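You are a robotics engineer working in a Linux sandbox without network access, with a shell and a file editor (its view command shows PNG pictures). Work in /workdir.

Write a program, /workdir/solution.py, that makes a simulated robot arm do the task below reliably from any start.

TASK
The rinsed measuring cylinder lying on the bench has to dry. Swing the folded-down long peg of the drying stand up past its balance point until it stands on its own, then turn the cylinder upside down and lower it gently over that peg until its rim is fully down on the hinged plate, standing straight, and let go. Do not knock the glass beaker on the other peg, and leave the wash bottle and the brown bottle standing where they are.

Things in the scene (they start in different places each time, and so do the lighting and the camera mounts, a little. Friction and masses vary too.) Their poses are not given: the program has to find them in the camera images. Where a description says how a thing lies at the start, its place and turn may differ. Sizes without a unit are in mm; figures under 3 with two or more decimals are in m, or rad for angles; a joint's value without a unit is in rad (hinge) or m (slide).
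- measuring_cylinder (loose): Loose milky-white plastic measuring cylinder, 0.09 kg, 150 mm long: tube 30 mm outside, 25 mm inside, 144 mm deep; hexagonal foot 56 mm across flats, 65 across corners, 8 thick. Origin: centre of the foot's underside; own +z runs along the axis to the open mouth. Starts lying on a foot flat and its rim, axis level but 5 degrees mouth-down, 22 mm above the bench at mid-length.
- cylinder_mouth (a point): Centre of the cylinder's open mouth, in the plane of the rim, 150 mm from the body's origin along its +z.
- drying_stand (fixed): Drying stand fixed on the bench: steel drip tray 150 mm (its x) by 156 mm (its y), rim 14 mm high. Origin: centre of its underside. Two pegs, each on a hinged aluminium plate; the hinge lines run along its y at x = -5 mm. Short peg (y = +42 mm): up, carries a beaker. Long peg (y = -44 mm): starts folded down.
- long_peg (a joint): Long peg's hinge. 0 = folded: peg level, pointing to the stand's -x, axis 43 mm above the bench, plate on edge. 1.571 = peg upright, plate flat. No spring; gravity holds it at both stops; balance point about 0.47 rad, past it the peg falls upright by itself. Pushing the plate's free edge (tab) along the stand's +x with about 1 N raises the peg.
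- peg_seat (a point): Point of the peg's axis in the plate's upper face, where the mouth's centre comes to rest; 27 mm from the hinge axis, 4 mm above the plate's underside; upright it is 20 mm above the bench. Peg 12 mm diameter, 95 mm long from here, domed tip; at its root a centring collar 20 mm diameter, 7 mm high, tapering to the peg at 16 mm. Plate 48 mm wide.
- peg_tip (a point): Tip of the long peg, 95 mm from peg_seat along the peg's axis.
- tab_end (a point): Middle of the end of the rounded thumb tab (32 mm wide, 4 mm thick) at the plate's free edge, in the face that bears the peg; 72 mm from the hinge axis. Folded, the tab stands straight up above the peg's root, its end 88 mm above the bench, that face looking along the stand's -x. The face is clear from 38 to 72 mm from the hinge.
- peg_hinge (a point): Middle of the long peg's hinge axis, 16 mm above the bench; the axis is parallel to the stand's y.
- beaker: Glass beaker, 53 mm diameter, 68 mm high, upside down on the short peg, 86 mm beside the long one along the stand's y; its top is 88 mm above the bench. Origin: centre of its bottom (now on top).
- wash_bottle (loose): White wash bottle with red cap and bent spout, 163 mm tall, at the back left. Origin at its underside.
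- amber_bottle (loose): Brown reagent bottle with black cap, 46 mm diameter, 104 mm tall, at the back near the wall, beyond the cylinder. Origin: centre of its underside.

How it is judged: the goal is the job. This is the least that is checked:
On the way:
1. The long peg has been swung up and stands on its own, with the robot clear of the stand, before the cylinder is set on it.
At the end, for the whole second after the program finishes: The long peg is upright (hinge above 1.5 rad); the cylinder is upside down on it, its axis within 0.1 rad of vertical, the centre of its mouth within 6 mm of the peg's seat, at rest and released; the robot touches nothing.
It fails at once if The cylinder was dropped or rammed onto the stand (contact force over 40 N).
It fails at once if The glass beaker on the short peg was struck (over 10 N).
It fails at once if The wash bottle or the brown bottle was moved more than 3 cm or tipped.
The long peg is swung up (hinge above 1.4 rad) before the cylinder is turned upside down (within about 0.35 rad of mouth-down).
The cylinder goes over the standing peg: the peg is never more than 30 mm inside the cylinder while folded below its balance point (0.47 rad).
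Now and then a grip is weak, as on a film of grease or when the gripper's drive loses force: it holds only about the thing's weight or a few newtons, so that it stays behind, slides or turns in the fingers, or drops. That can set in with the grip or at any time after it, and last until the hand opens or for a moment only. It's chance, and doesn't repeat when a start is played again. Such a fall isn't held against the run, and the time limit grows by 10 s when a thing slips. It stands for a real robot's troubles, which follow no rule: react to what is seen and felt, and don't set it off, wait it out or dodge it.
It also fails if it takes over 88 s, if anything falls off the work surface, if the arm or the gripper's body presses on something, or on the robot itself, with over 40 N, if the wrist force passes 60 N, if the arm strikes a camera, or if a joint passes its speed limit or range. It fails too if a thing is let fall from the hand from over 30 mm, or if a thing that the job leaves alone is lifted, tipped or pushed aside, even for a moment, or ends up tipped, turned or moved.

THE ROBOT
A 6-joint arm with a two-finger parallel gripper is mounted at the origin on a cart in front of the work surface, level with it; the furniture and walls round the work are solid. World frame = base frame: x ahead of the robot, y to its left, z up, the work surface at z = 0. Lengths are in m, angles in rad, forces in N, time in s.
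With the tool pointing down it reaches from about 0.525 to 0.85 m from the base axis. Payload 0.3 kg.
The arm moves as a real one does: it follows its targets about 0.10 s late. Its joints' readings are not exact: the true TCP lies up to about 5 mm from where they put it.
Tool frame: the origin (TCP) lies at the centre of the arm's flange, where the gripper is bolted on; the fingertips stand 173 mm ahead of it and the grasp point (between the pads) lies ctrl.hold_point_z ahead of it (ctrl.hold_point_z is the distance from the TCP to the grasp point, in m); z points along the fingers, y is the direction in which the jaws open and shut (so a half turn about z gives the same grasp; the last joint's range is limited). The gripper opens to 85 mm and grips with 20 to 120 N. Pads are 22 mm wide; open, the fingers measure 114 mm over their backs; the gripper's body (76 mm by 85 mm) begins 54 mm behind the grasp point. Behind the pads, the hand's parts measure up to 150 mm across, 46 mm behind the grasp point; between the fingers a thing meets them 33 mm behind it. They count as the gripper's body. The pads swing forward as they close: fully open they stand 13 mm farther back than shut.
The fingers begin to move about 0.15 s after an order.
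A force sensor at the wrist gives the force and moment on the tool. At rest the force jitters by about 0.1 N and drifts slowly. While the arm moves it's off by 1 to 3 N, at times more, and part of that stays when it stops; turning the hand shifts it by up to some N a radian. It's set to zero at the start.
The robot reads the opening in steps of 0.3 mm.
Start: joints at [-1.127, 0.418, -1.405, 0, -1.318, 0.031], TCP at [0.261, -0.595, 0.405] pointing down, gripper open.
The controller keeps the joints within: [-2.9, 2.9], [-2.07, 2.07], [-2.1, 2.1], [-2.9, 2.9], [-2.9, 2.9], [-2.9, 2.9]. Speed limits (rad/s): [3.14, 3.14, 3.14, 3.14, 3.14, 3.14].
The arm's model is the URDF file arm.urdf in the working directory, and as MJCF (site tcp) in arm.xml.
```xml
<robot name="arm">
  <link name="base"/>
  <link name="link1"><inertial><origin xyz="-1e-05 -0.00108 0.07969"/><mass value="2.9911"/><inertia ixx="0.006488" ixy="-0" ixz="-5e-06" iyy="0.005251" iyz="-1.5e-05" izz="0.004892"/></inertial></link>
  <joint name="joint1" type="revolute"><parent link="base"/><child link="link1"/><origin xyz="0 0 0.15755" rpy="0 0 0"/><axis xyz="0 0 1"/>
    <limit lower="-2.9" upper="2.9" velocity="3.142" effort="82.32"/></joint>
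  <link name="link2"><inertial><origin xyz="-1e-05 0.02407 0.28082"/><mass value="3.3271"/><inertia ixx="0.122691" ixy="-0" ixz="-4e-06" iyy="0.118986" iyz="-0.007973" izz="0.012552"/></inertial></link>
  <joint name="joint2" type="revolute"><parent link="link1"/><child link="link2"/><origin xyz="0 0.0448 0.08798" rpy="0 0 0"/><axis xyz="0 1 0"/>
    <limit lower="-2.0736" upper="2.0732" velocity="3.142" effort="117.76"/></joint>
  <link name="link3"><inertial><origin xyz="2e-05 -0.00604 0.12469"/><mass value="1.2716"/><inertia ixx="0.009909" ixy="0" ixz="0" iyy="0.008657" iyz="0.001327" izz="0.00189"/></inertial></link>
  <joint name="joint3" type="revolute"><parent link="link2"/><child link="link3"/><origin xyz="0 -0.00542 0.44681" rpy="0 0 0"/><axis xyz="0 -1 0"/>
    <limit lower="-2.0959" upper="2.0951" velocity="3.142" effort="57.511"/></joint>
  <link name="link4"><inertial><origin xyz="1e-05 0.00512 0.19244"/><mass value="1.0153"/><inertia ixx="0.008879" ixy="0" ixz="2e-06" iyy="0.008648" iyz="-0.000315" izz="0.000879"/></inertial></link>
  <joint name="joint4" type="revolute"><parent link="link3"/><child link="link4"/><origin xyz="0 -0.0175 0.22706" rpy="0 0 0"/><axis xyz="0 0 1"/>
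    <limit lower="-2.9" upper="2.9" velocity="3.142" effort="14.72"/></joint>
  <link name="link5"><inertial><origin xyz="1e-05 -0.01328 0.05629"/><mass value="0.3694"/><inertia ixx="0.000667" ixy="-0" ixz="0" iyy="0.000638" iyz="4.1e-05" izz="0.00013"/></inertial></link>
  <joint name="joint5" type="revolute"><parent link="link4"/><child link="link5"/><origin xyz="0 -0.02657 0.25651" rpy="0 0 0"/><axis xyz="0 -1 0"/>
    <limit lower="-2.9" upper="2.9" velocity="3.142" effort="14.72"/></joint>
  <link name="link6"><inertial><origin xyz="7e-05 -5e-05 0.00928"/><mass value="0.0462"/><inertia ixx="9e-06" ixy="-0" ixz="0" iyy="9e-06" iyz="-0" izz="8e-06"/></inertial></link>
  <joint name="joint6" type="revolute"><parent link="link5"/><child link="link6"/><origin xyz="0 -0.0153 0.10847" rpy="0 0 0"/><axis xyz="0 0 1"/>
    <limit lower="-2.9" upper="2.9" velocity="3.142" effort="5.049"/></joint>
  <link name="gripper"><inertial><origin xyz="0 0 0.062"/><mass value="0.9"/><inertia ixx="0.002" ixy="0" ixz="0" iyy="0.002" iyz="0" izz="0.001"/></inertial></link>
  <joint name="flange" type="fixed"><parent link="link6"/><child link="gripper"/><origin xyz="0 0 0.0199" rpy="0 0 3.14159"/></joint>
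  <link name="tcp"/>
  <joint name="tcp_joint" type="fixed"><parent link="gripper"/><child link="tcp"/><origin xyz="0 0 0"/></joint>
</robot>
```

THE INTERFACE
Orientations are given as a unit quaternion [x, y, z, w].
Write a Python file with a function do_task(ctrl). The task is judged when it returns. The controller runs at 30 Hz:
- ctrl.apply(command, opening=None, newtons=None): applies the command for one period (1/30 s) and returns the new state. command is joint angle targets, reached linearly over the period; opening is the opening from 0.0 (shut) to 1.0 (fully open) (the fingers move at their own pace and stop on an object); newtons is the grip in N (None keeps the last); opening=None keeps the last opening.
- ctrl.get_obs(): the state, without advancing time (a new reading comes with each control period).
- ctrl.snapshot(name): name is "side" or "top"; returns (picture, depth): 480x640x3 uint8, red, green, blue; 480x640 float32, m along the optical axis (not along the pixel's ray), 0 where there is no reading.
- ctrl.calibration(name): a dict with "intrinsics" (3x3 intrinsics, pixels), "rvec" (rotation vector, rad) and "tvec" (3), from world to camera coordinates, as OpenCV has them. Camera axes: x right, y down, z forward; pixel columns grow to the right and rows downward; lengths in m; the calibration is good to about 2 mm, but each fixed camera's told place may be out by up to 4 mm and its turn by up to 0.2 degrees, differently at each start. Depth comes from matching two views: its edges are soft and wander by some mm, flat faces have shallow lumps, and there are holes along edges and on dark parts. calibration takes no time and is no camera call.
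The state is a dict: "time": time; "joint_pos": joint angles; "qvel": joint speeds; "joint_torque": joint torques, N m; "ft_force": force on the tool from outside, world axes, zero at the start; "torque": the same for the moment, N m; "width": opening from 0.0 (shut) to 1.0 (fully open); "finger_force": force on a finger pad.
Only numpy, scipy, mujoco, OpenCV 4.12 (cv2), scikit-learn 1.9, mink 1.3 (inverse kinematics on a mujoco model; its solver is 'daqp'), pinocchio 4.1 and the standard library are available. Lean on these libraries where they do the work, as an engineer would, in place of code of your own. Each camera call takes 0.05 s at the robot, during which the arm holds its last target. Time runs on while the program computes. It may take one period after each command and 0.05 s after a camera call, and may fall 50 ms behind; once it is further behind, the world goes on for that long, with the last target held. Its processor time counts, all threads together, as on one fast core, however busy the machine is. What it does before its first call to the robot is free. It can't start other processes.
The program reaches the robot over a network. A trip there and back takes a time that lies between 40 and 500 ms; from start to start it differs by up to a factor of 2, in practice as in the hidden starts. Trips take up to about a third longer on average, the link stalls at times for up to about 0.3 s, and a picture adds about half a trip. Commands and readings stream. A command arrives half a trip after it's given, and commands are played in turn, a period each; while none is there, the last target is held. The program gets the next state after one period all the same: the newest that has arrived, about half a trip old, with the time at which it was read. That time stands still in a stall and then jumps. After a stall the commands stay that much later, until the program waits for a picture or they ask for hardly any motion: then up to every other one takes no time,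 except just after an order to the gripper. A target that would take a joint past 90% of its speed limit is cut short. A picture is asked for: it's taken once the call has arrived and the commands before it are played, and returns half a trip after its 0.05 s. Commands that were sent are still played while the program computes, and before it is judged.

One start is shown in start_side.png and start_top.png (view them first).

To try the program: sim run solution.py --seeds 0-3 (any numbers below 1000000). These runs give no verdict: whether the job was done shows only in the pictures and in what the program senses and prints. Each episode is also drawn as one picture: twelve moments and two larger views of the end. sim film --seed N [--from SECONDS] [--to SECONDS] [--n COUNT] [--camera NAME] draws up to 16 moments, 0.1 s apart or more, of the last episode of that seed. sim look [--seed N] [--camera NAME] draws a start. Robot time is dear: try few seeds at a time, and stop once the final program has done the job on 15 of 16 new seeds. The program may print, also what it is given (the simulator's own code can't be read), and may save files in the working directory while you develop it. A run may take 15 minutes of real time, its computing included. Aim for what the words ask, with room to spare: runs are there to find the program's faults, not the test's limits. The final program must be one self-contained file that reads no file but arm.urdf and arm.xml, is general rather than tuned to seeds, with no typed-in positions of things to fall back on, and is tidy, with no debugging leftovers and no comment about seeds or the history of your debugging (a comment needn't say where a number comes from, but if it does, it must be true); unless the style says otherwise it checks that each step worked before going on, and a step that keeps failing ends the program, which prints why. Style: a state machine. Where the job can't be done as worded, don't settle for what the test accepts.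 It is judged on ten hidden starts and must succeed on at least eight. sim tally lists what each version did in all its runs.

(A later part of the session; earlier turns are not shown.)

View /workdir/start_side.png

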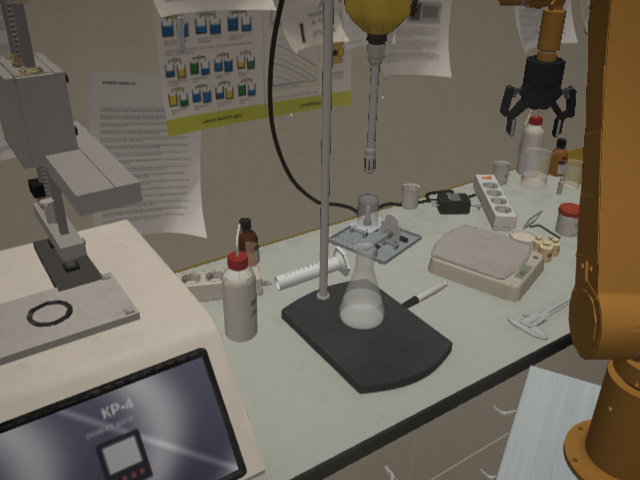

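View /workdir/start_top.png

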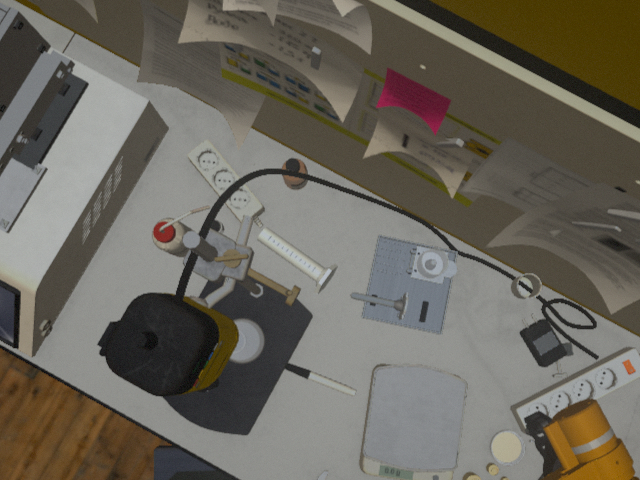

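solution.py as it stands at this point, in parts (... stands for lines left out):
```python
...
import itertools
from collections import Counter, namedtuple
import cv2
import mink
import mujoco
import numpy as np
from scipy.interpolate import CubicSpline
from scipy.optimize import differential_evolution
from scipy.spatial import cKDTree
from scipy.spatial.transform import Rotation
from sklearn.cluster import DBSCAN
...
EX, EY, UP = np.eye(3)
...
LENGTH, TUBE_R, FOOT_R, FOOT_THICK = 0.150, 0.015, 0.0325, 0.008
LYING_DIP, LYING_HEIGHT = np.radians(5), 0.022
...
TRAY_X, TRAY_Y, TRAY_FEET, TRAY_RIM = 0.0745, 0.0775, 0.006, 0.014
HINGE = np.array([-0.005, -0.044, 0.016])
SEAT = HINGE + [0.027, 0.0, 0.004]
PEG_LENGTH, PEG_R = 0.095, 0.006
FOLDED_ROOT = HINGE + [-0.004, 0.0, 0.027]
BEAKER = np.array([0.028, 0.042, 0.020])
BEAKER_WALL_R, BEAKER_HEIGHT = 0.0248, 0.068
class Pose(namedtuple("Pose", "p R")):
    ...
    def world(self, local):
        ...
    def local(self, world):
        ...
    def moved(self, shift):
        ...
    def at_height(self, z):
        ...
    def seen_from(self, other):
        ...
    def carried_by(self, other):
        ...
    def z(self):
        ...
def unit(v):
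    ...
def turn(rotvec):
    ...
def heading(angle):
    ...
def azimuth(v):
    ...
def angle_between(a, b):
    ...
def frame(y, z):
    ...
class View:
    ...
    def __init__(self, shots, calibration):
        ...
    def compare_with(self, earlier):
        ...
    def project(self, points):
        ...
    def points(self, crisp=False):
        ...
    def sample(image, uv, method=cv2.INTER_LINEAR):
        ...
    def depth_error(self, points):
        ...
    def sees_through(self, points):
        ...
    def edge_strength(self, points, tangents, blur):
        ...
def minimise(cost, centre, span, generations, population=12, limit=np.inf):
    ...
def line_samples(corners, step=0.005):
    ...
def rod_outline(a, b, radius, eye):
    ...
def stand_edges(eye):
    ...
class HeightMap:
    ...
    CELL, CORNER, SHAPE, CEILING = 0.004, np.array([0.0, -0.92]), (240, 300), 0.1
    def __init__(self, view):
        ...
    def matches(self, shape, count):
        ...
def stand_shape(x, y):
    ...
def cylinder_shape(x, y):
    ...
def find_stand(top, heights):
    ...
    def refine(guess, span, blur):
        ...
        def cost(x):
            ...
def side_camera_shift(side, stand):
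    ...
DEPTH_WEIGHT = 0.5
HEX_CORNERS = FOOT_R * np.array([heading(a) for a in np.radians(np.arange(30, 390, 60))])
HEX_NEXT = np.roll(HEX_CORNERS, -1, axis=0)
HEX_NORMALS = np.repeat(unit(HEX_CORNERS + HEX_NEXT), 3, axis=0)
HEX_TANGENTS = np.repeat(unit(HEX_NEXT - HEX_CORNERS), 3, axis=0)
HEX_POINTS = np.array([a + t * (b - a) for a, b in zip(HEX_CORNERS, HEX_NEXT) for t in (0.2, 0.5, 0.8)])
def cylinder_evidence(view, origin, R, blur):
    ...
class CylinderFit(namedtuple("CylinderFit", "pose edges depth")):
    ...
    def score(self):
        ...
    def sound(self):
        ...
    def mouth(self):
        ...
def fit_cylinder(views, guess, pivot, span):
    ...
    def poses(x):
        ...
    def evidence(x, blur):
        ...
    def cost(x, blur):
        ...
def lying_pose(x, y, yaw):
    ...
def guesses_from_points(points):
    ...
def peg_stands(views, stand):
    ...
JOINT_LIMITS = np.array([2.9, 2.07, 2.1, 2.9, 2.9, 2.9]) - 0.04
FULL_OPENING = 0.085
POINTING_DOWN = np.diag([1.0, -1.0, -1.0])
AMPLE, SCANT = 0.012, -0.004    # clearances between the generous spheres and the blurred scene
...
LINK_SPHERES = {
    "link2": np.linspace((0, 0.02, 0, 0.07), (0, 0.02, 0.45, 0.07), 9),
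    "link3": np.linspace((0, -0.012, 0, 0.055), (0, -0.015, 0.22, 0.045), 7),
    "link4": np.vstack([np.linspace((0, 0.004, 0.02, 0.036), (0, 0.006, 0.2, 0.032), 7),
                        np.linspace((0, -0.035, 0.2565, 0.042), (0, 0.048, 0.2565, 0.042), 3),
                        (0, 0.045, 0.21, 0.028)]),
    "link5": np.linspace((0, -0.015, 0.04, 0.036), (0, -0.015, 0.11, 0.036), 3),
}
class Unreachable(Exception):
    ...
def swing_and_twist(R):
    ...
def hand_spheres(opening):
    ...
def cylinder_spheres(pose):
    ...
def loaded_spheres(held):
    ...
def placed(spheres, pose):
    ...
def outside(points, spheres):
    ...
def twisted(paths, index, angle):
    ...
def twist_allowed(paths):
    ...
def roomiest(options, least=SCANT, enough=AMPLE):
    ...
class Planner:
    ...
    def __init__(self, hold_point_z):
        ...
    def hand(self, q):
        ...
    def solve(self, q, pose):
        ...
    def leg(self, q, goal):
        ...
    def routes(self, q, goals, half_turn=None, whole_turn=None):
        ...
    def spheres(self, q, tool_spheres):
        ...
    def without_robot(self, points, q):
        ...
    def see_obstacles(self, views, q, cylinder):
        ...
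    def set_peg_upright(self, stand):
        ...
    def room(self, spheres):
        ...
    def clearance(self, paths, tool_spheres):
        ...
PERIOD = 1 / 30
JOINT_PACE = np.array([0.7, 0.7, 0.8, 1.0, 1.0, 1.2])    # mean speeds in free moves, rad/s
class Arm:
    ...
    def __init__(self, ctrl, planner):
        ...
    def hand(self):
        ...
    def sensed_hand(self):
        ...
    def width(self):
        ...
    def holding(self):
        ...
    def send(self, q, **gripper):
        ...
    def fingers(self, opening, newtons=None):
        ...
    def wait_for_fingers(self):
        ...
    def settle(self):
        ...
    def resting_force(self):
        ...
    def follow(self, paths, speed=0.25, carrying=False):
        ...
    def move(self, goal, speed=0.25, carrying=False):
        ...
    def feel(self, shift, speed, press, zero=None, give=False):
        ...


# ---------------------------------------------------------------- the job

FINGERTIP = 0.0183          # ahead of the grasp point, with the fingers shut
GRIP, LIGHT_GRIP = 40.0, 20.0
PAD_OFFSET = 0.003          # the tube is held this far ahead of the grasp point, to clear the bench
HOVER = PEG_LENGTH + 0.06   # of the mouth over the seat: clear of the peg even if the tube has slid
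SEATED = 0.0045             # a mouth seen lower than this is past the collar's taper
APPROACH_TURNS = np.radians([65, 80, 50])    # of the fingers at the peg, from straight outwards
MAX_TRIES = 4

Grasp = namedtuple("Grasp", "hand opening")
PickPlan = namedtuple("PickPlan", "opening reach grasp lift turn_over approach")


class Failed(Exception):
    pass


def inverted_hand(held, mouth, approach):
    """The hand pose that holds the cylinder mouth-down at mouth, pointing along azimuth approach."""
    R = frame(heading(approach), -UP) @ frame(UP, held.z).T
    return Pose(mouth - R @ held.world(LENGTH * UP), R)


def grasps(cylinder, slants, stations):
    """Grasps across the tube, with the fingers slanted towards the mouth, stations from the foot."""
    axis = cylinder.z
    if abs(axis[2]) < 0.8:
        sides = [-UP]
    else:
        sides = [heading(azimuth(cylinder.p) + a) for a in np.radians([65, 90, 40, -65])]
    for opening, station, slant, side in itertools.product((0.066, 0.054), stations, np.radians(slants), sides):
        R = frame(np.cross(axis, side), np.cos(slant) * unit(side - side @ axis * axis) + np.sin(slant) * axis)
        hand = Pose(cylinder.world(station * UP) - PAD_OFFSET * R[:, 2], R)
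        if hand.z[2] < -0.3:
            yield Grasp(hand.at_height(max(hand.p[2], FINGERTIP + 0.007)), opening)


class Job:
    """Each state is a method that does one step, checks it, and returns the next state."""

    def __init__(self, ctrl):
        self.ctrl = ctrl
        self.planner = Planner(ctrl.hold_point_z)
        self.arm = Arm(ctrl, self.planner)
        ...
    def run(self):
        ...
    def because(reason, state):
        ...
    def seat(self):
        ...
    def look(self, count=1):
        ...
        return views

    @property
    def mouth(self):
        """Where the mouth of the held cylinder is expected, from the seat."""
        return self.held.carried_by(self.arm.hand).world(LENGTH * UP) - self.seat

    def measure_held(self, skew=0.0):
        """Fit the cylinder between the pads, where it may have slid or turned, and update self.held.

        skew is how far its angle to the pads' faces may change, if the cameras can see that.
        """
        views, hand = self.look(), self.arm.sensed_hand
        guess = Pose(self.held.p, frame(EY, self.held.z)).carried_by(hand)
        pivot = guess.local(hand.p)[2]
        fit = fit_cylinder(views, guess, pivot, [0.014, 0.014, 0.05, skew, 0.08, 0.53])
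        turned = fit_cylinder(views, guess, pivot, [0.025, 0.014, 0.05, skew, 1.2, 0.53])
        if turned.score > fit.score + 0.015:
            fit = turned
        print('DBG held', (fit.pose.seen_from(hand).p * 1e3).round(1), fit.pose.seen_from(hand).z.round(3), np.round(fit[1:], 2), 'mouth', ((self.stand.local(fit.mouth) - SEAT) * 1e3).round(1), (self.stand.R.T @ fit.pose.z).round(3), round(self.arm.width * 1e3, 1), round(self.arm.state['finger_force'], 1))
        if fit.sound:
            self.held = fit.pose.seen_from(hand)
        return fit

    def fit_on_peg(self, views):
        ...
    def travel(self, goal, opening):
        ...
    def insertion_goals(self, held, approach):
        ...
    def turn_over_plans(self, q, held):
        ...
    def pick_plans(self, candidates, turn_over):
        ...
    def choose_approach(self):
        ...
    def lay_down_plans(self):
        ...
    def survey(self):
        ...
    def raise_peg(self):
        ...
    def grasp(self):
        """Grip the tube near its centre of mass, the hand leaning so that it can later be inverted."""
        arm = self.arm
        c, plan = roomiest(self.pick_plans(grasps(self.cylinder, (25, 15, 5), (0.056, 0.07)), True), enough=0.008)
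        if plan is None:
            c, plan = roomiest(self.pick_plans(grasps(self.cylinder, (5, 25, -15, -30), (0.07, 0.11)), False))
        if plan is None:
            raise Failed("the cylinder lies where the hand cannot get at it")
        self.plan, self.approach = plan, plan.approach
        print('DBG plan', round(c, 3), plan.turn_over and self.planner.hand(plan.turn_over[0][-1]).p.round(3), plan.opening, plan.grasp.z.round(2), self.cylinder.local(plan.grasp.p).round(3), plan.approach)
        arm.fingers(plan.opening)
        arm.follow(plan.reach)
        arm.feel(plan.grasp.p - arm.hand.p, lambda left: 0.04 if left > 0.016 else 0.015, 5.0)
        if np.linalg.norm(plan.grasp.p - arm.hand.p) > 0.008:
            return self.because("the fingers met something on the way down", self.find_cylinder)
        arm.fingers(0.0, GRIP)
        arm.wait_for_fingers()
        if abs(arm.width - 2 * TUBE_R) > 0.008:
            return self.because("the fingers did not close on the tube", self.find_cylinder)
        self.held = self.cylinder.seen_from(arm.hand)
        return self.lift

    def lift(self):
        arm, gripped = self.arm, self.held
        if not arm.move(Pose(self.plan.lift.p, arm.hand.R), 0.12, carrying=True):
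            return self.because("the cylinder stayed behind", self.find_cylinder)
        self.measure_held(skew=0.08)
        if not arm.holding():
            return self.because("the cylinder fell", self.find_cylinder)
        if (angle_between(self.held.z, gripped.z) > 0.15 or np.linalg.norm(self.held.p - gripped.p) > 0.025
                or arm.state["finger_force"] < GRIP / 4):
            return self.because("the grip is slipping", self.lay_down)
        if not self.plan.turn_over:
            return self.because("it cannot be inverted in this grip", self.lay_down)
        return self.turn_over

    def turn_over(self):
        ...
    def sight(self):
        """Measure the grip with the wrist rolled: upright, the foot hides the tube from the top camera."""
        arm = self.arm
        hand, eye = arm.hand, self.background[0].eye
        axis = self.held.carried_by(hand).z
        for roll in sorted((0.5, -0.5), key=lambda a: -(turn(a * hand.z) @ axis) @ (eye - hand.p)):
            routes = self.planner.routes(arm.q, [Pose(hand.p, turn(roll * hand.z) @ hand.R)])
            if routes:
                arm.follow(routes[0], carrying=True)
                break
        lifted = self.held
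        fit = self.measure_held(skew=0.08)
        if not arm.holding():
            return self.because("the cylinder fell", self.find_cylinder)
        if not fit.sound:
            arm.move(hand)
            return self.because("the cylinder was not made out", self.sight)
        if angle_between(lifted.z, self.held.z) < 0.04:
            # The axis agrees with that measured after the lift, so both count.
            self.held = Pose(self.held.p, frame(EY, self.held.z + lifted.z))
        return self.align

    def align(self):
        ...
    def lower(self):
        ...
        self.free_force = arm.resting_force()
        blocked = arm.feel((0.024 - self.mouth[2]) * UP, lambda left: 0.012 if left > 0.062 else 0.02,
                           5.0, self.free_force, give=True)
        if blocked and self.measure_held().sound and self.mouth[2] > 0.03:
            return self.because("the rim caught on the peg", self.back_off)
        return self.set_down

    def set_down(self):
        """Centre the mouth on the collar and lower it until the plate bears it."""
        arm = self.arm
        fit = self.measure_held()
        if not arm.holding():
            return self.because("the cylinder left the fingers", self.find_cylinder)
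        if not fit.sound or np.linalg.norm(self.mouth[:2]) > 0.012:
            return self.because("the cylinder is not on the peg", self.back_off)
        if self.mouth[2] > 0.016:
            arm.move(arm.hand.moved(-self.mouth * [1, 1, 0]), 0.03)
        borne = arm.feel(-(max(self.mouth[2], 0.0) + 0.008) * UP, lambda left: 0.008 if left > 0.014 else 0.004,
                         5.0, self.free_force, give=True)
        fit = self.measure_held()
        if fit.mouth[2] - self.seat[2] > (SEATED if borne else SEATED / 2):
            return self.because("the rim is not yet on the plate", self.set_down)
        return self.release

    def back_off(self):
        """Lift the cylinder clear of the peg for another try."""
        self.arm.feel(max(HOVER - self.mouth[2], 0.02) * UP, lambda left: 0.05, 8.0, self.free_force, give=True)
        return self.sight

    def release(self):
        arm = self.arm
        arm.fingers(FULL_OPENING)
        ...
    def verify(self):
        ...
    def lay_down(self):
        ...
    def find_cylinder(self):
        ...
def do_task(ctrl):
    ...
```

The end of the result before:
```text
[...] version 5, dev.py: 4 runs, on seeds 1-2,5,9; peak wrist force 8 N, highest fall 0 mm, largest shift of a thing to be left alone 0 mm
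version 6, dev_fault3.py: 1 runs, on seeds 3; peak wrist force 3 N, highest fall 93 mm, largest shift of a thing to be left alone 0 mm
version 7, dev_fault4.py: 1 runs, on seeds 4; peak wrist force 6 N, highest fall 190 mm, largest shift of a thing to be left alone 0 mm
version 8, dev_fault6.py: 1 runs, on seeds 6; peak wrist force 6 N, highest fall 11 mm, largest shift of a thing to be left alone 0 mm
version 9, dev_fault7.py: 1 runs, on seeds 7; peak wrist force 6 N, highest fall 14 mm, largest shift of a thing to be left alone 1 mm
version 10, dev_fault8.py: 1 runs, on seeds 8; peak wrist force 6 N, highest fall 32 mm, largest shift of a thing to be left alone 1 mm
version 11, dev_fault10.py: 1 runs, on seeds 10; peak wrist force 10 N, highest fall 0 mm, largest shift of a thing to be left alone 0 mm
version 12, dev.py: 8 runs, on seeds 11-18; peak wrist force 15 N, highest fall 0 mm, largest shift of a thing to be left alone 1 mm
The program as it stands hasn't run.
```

```bash
cd /workdir && cat t14.py fake.py; python - <<'P'
import re
s=open('part2.py').read()
old=s[s.index("    def measure_held(self"):s.index("        if turned.score > fit.score")]
new='''    def measure_held(self, skew=0.0):
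        """Fit the cylinder between the pads, where it may have slid or turned, and update self.held.

        Given skew, its angle to the pads' faces is measured afresh, within that bound.
        """
        views, hand = self.look(), self.arm.sensed_hand
        pivot = self.held.local(np.zeros(3))[2]
        axis = unit(self.held.z * [1, 0, 1]) if skew else self.held.z
        guess = Pose(self.held.world(pivot * UP) - pivot * axis, frame(EY, axis)).carried_by(hand)
        fit = fit_cylinder(views, guess, pivot, [0.014, 0.014, 0.05, skew, 0.08, 0.53])
        turned = fit_cylinder(views, guess, pivot, [0.025, 0.014, 0.05, skew, 1.2, 0.53])
'''
s=s.replace(old,new)
s=s.replace('''        lifted = self.held
        fit = self.measure_held(skew=0.08)
''','''        fit = self.measure_held(MAX_SKEW)
''')
s=s.replace("self.measure_held(skew=0.08)","self.measure_held(MAX_SKEW)")
s=s.replace('''        if angle_between(lifted.z, self.held.z) < 0.04:
            # The axis agrees with that measured after the lift, so both count.
            self.held = Pose(self.held.p, frame(EY, self.held.z + lifted.z))
''','')
s=s.replace("HOVER = PEG_LENGTH","MAX_SKEW = 0.075            # of the gripped tube against the pads' faces\nHOVER = PEG_LENGTH",1)
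old=s[s.index("    def set_down(self"):s.index("    def back_off(self")]
new='''    def set_down(self):
        """Centre the mouth on the collar and lower it until the plate bears it."""
        arm = self.arm
        fit = self.measure_held()
        for _ in range(2):
            if not arm.holding():
                return self.because("the cylinder left the fingers", self.find_cylinder)
            aside = self.mouth * [1, 1, 0]
            if not fit.sound or np.linalg.norm(aside) > 0.012:
                return self.because("the cylinder is not on the peg", self.back_off)
            if self.mouth[2] > 0.016:
                arm.move(arm.hand.moved(-min(np.linalg.norm(aside), 0.004) * unit(aside)), 0.03)
            borne = arm.feel(-(max(self.mouth[2], 0.0) + 0.008) * UP,
                             lambda left: 0.008 if left > 0.014 else 0.004, 5.0, self.free_force, give=True)
            fit = self.measure_held()
            if fit.sound and fit.mouth[2] - self.seat[2] < (SEATED if borne else SEATED / 2):
                return self.release
        return self.because("the rim does not reach the plate", self.back_off)

'''
s=s.replace(old,new)
open('part2.py','w').write(s)
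P
```

```text
from fake import *
import io,contextlib
S.peg_stands=lambda *a:True
for k in (0,2,5,9):
    j=S.Job(Fake(k));P=j.planner
    with contextlib.redirect_stdout(io.StringIO()):
        j.survey();j.raise_peg();j.grasp()
    sg=np.sign(j.held.z[0])
    for where,q in(('lift',j.plan.turn_over[0][0]),('hover',j.plan.turn_over[-1][-1])):
        out=[]
        for b,s in((25,.056),(0,.02),(-20,.056),(-50,.056),(-50,.1),(45,.056)):
            b=np.radians(b);ax=np.array([sg*np.cos(b),0,np.sin(b)]);j.held=S.Pose(np.array([0,0,.003])-s*ax,S.frame(S.EY,ax));j.arm.q=q
            c,p=S.roomiest(j.lay_down_plans())
            out.append((round(c,3),p and round(float(j.held.carried_by(P.hand(p[-1][-1])).z[2]),2)))
        print(k,where,[(float(a),b) for a,b in out])
    # drops anywhere on the free bench
    j.arm.q=Fake(0).q;res=[]
    for yaw in range(0,360,45):
        j.cylinder=S.lying_pose(*j.rest.world(.06*S.UP)[:2],np.radians(yaw));t=time.time()
        c,p=S.roomiest(j.pick_plans(S.grasps(j.cylinder,(25,15,5),(.056,.07)),True),enough=.008);m='direct'
        if p is None: c,p=S.roomiest(j.pick_plans(S.grasps(j.cylinder,(5,25,-15,-30),(.07,.11)),False));m='move'
        res.append(f'{yaw}:{m} {c:.3f} {time.time()-t:.1f}s')
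    j.cylinder=S.Pose(j.rest.world(.03*S.UP)*[1,1,0],np.eye(3));c,p=S.roomiest(j.pick_plans(S.grasps(j.cylinder,(5,25,-15,-30),(.07,.11)),False))
    print(res,'standing',c)
import pickle,sys,time,numpy as np
import solution as S
class Fake:
    hold_point_z=.1547
    def __init__(s,k): s.d=pickle.load(open(f'data/s{k}.pkl','rb'));s.q=np.array([-1.127, 0.418, -1.405, 0, -1.318, 0.031]);s.t=0
    def get_obs(s): return dict(time=s.t,joint_pos=s.q,qvel=np.zeros(6),ft_force=np.zeros(3),width=.35,finger_force=40)
    def apply(s,q,**k): s.q=q;s.t+=1/30;return s.get_obs()
    def snapshot(s,n): return s.d[n][np.random.randint(3)]
    def calibration(s,n): return s.d[n+'_cal']
if __name__=='__main__':
  for k in range(12):
    P=S.Planner();P.hold=.1547;j=S.Job(Fake(k),P);t=time.process_time();j.survey();t1=time.process_time();j.raise_peg();t2=time.process_time();p=j.plan_grasp();print(k,'>>',p.clearance,t1-t,time.process_time()-t2)
```

```bash
cd /workdir && grep -B1 -E "release$" log | grep DBG; cat part1.py part2.py > solution.py; cat > t17.py <<'P'
from fake import *
import io,contextlib,itertools
S.peg_stands=lambda *a:True
def rolled(cyl,rolls,slants,stations):
    axis=cyl.z
    for opening,roll,station,slant in itertools.product((.066,.054),np.radians(rolls),stations,np.radians(slants)):
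        side=S.turn(roll*axis)@-S.UP
        R=S.frame(np.cross(axis,side),np.cos(slant)*S.unit(side-side@axis*axis)+np.sin(slant)*axis)
        hand=S.Pose(cyl.world(station*S.UP)-S.PAD_OFFSET*R[:,2],R)
        yield S.Grasp(hand.at_height(max(hand.p[2],S.FINGERTIP+.007+abs(np.sin(roll))*.02)),opening)
for k in (0,2,5,9):
    j=S.Job(Fake(k));P=j.planner
    with contextlib.redirect_stdout(io.StringIO()):
        j.survey();j.raise_peg();j.grasp()
    print(k,'rest',j.rest.p.round(3),j.rest.z.round(2),'over',P.hand(j.plan.turn_over[0][-1]).p.round(3),'stand',j.stand.p.round(3))
    j.arm.q=Fake(0).q
    for yaw in range(0,360,45):
        j.cylinder=S.lying_pose(*j.rest.world(.06*S.UP)[:2],np.radians(yaw));t=time.time()
        c1,p=S.roomiest(j.pick_plans(S.grasps(j.cylinder,(25,15,5),(.056,.07)),True),enough=.008)
        c2,p=S.roomiest(j.pick_plans(S.grasps(j.cylinder,(5,25,-15,-30),(.07,.11)),False))
        c3,p=S.roomiest(j.pick_plans(rolled(j.cylinder,(15,-15),(5,25,-15,-30),(.07,.11,.04)),False))
        cand=list(S.grasps(j.cylinder,(5,25,-15,-30),(.07,.11)))
        room=max(P.room(S.placed(S.hand_spheres(o),h)) for h,o in cand)
        reach=sum(bool(P.routes(j.arm.q,[h],half_turn=0)) for h,o in cand)
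        print('  ',yaw,round(c1,3),round(c2,3),round(c3,3),'room',round(room,3),'reach',reach,len(cand),'cyl room',round(P.room(S.cylinder_spheres(j.cylinder)),3))
P
python t17.py
```

View /workdir/start_top.png

```text
    DBG held [-58.6   5.5 -17.2] [ 0.908 -0.036  0.417] [0.52 0.96] mouth [-0.4  0.2  1. ] [ 0.002 -0.001 -1.   ] 27.8 40.7
    DBG held [ 65.3  -0.1 -14.3] [-0.906 -0.003  0.422] [0.52 0.89] mouth [-0.4  0.4  1.2] [-0.     0.001 -1.   ] 27.8 42.8
    DBG held [ 58.4  -6.  -16.4] [-0.904  0.009  0.427] [0.49 0.93] mouth [-0.9  0.3 -1.6] [-0.006  0.007 -1.   ] 27.8 43.3
    DBG held [-57.4   2.2 -15.7] [ 0.908 -0.019  0.419] [0.52 0.96] mouth [ 0.4  0.5 -1.2] [ 0.004 -0.    -1.   ] 27.8 41.6
    DBG held [ 54.1   0.4 -14.5] [-0.938  0.021  0.347] [0.54 0.94] mouth [1.4 1.6 1.4] [ 0.002  0.003 -1.   ] 27.5 46.2
    DBG held [ 53.5  -6.6 -17.7] [-0.904  0.063  0.423] [0.48 0.96] mouth [ 1.4  2.7 -1. ] [-0.001  0.007 -1.   ] 27.8 40.6
    DBG held [-61.8   5.6 -15.3] [ 0.908 -0.014  0.418] [0.51 0.93] mouth [0.2 1.2 0.3] [ 0.006 -0.001 -1.   ] 27.5 43.4
0 rest [ 0.584 -0.353  0.029] [ 0.57  0.82 -0.09] over [ 0.604 -0.325  0.16 ] stand [ 0.504 -0.475  0.   ]
   0 0.022 0.02 0.03 room 0.03 reach 16 16 cyl room 0.03
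   45 0.03 0.03 0.03 room 0.03 reach 16 16 cyl room 0.03
   90 0.003 -inf 0.014 room 0.03 reach 16 16 cyl room 0.03
   135 -inf -inf 0.03 room 0.03 reach 14 16 cyl room 0.01
   180 -inf 0.018 0.03 room 0.03 reach 16 16 cyl room 0.015
   225 -inf 0.029 0.03 room 0.03 reach 16 16 cyl room 0.03
   270 -inf -inf 0.028 room 0.03 reach 16 16 cyl room 0.03
   315 -inf -inf 0.03 room 0.03 reach 16 16 cyl room 0.011
2 rest [ 0.531 -0.29   0.029] [ 0.91  0.4  -0.09] over [ 0.562 -0.276  0.16 ] stand [ 0.537 -0.451  0.   ]
   0 -inf -inf 0.023 room 0.03 reach 16 16 cyl room 0.005
   45 0.029 0.03 0.027 room 0.03 reach 16 16 cyl room 0.008
   90 0.016 0.017 0.03 room 0.03 reach 16 16 cyl room -0.006
   135 -inf -inf 0.024 room 0.03 reach 12 16 cyl room 0.017
   180 -inf 0.026 0.026 room 0.03 reach 16 16 cyl room 0.023
   225 -inf 0.03 0.014 room 0.03 reach 16 16 cyl room 0.023
   270 -inf 0.018 0.03 room 0.03 reach 16 16 cyl room 0.007
   315 -inf -inf 0.026 room 0.03 reach 16 16 cyl room -0.003
5 rest [ 0.612 -0.309  0.028] [ 0.47  0.88 -0.09] over [ 0.628 -0.279  0.16 ] stand [ 0.522 -0.386  0.   ]
   0 -inf -inf 0.026 room 0.03 reach 16 16 cyl room 0.012
   45 0.02 0.013 0.028 room 0.03 reach 16 16 cyl room 0.03
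   90 -inf -inf 0.022 room 0.03 reach 16 16 cyl room 0.021
   135 -inf -inf -inf room 0.03 reach 14 16 cyl room 0.011
   180 -inf 0.003 0.022 room 0.03 reach 16 16 cyl room -0.009
   225 -inf 0.03 0.019 room 0.03 reach 16 16 cyl room 0.016
   270 -inf -inf 0.023 room 0.03 reach 16 16 cyl room -0.003
   315 -inf -inf -0.004 room 0.03 reach 16 16 cyl room -0.001
9 rest [ 0.588 -0.279  0.028] [ 0.54  0.84 -0.09] over [ 0.606 -0.25   0.16 ] stand [ 0.569 -0.451  0.   ]
   0 -inf -inf 0.009 room 0.03 reach 16 16 cyl room -0.003
   45 0.014 0.01 0.015 room 0.03 reach 16 16 cyl room 0.028
   90 -inf -inf 0.023 room 0.03 reach 16 16 cyl room 0.03
   135 -inf -inf -inf room 0.03 reach 14 16 cyl room 0.026
   180 -inf -inf 0.013 room 0.03 reach 16 16 cyl room 0.018
   225 -inf 0.013 0.015 room 0.03 reach 16 16 cyl room 0.003
   270 -inf -inf 0.022 room 0.03 reach 16 16 cyl room 0.03
   315 -inf -inf -inf room 0.03 reach 16 16 cyl room 0.004
```

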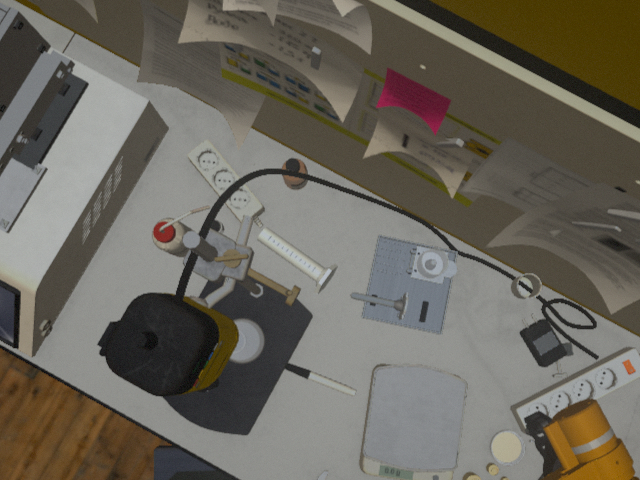

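```bash
cd /workdir && python - <<'P'
s=open('part2.py').read()
old=s[s.index("def grasps("):s.index("class Job:")]
new='''def grasps(cylinder, rolls, slants, stations):
    """Grasps across the tube: rolled about it and slanted towards the mouth (degrees), stations from the foot."""
    axis = cylinder.z
    if abs(axis[2]) < 0.8:
        sides = [-UP]
    else:
        sides = [heading(azimuth(cylinder.p) + a) for a in np.radians([65, -65])]
    for opening, station, roll, slant, side in itertools.product(
            (0.066, 0.054), stations, np.radians(rolls), np.radians(slants), sides):
        across = turn(roll * axis) @ unit(side - side @ axis * axis)
        R = frame(np.cross(axis, across), np.cos(slant) * across + np.sin(slant) * axis)
        hand = Pose(cylinder.world(station * UP) - PAD_OFFSET * R[:, 2], R)
        if hand.z[2] < -0.3:
            lowest = FINGERTIP + 0.007 + 0.02 * abs(R[2, 1])
            yield Grasp(hand.at_height(max(hand.p[2], lowest)), opening)


'''
s=s.replace(old,new)
old=s[s.index("        c, plan = roomiest(self.pick_plans(grasps(self.cylinder, (25"):s.index("        self.plan, self.approach = plan")]
new='''        for search, turn_over in GRASP_SEARCHES:
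            c, plan = roomiest(self.pick_plans(grasps(self.cylinder, *search), turn_over), enough=0.008)
            if plan:
                break
        else:
            raise Failed("the cylinder lies where the hand cannot get at it")
'''
s=s.replace(old,new)
s=s.replace('''MAX_TRIES = 4
''','''MAX_TRIES = 4

# (rolls, slants, stations) and whether the grasp must allow the turn-over; the last only serves
# to move a fallen cylinder back to a better place.
GRASP_SEARCHES = ((((0,), (25, 15, 5), (0.056, 0.07)), True),
                  (((15, -15), (25, 15), (0.056,)), True),
                  (((0, 15, -15), (5, 25, -15, -30), (0.07, 0.11)), False))
''')
open('part2.py','w').write(s)
P
cat part1.py part2.py > solution.py; cat > t17.py <<'P'
from fake import *
import io,contextlib,itertools
S.peg_stands=lambda *a:True
def go(j):
    t=time.process_time()
    for i,(search,to) in enumerate(S.GRASP_SEARCHES):
        c,p=S.roomiest(j.pick_plans(S.grasps(j.cylinder,*search),to),enough=.008)
        if p: break
    return f'{i}:{c:.3f} {time.process_time()-t:.1f}s'
for k in (0,2,5,9):
    j=S.Job(Fake(k));P=j.planner
    with contextlib.redirect_stdout(io.StringIO()):
        j.survey();j.raise_peg();j.grasp()
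    j.arm.q=Fake(0).q;out=[]
    for yaw in range(0,360,45):
        j.cylinder=S.lying_pose(*j.rest.world(.06*S.UP)[:2],np.radians(yaw));out.append(go(j))
    j.cylinder=S.Pose(j.rest.world(.03*S.UP)*[1,1,0],np.eye(3))
    print(k,out,'standing',go(j))
P
python t17.py
```

```text
0 ['0:0.022 0.1s', '0:0.030 0.1s', '0:0.007 1.2s', '2:0.030 0.5s', '2:0.017 0.4s', '2:0.028 0.7s', '2:0.028 0.8s', '1:0.021 0.4s'] standing 2:0.030 0.0s
2 ['1:0.020 0.4s', '0:0.016 0.1s', '0:0.016 0.0s', '1:0.023 0.5s', '2:0.008 0.7s', '2:0.028 0.6s', '2:0.018 0.5s', '2:0.023 0.6s'] standing 2:0.030 0.0s
5 ['1:0.020 0.4s', '0:0.022 0.1s', '1:0.012 0.4s', '2:-inf 1.4s', '2:0.022 0.6s', '2:0.030 0.7s', '2:0.024 0.8s', '2:-inf 1.5s'] standing 2:0.017 0.0s
9 ['1:0.003 1.4s', '0:0.015 0.2s', '1:0.018 0.4s', '2:-inf 1.4s', '2:0.015 0.7s', '2:0.016 0.7s', '2:0.026 0.6s', '2:-inf 1.5s'] standing 2:0.030 0.0s
```

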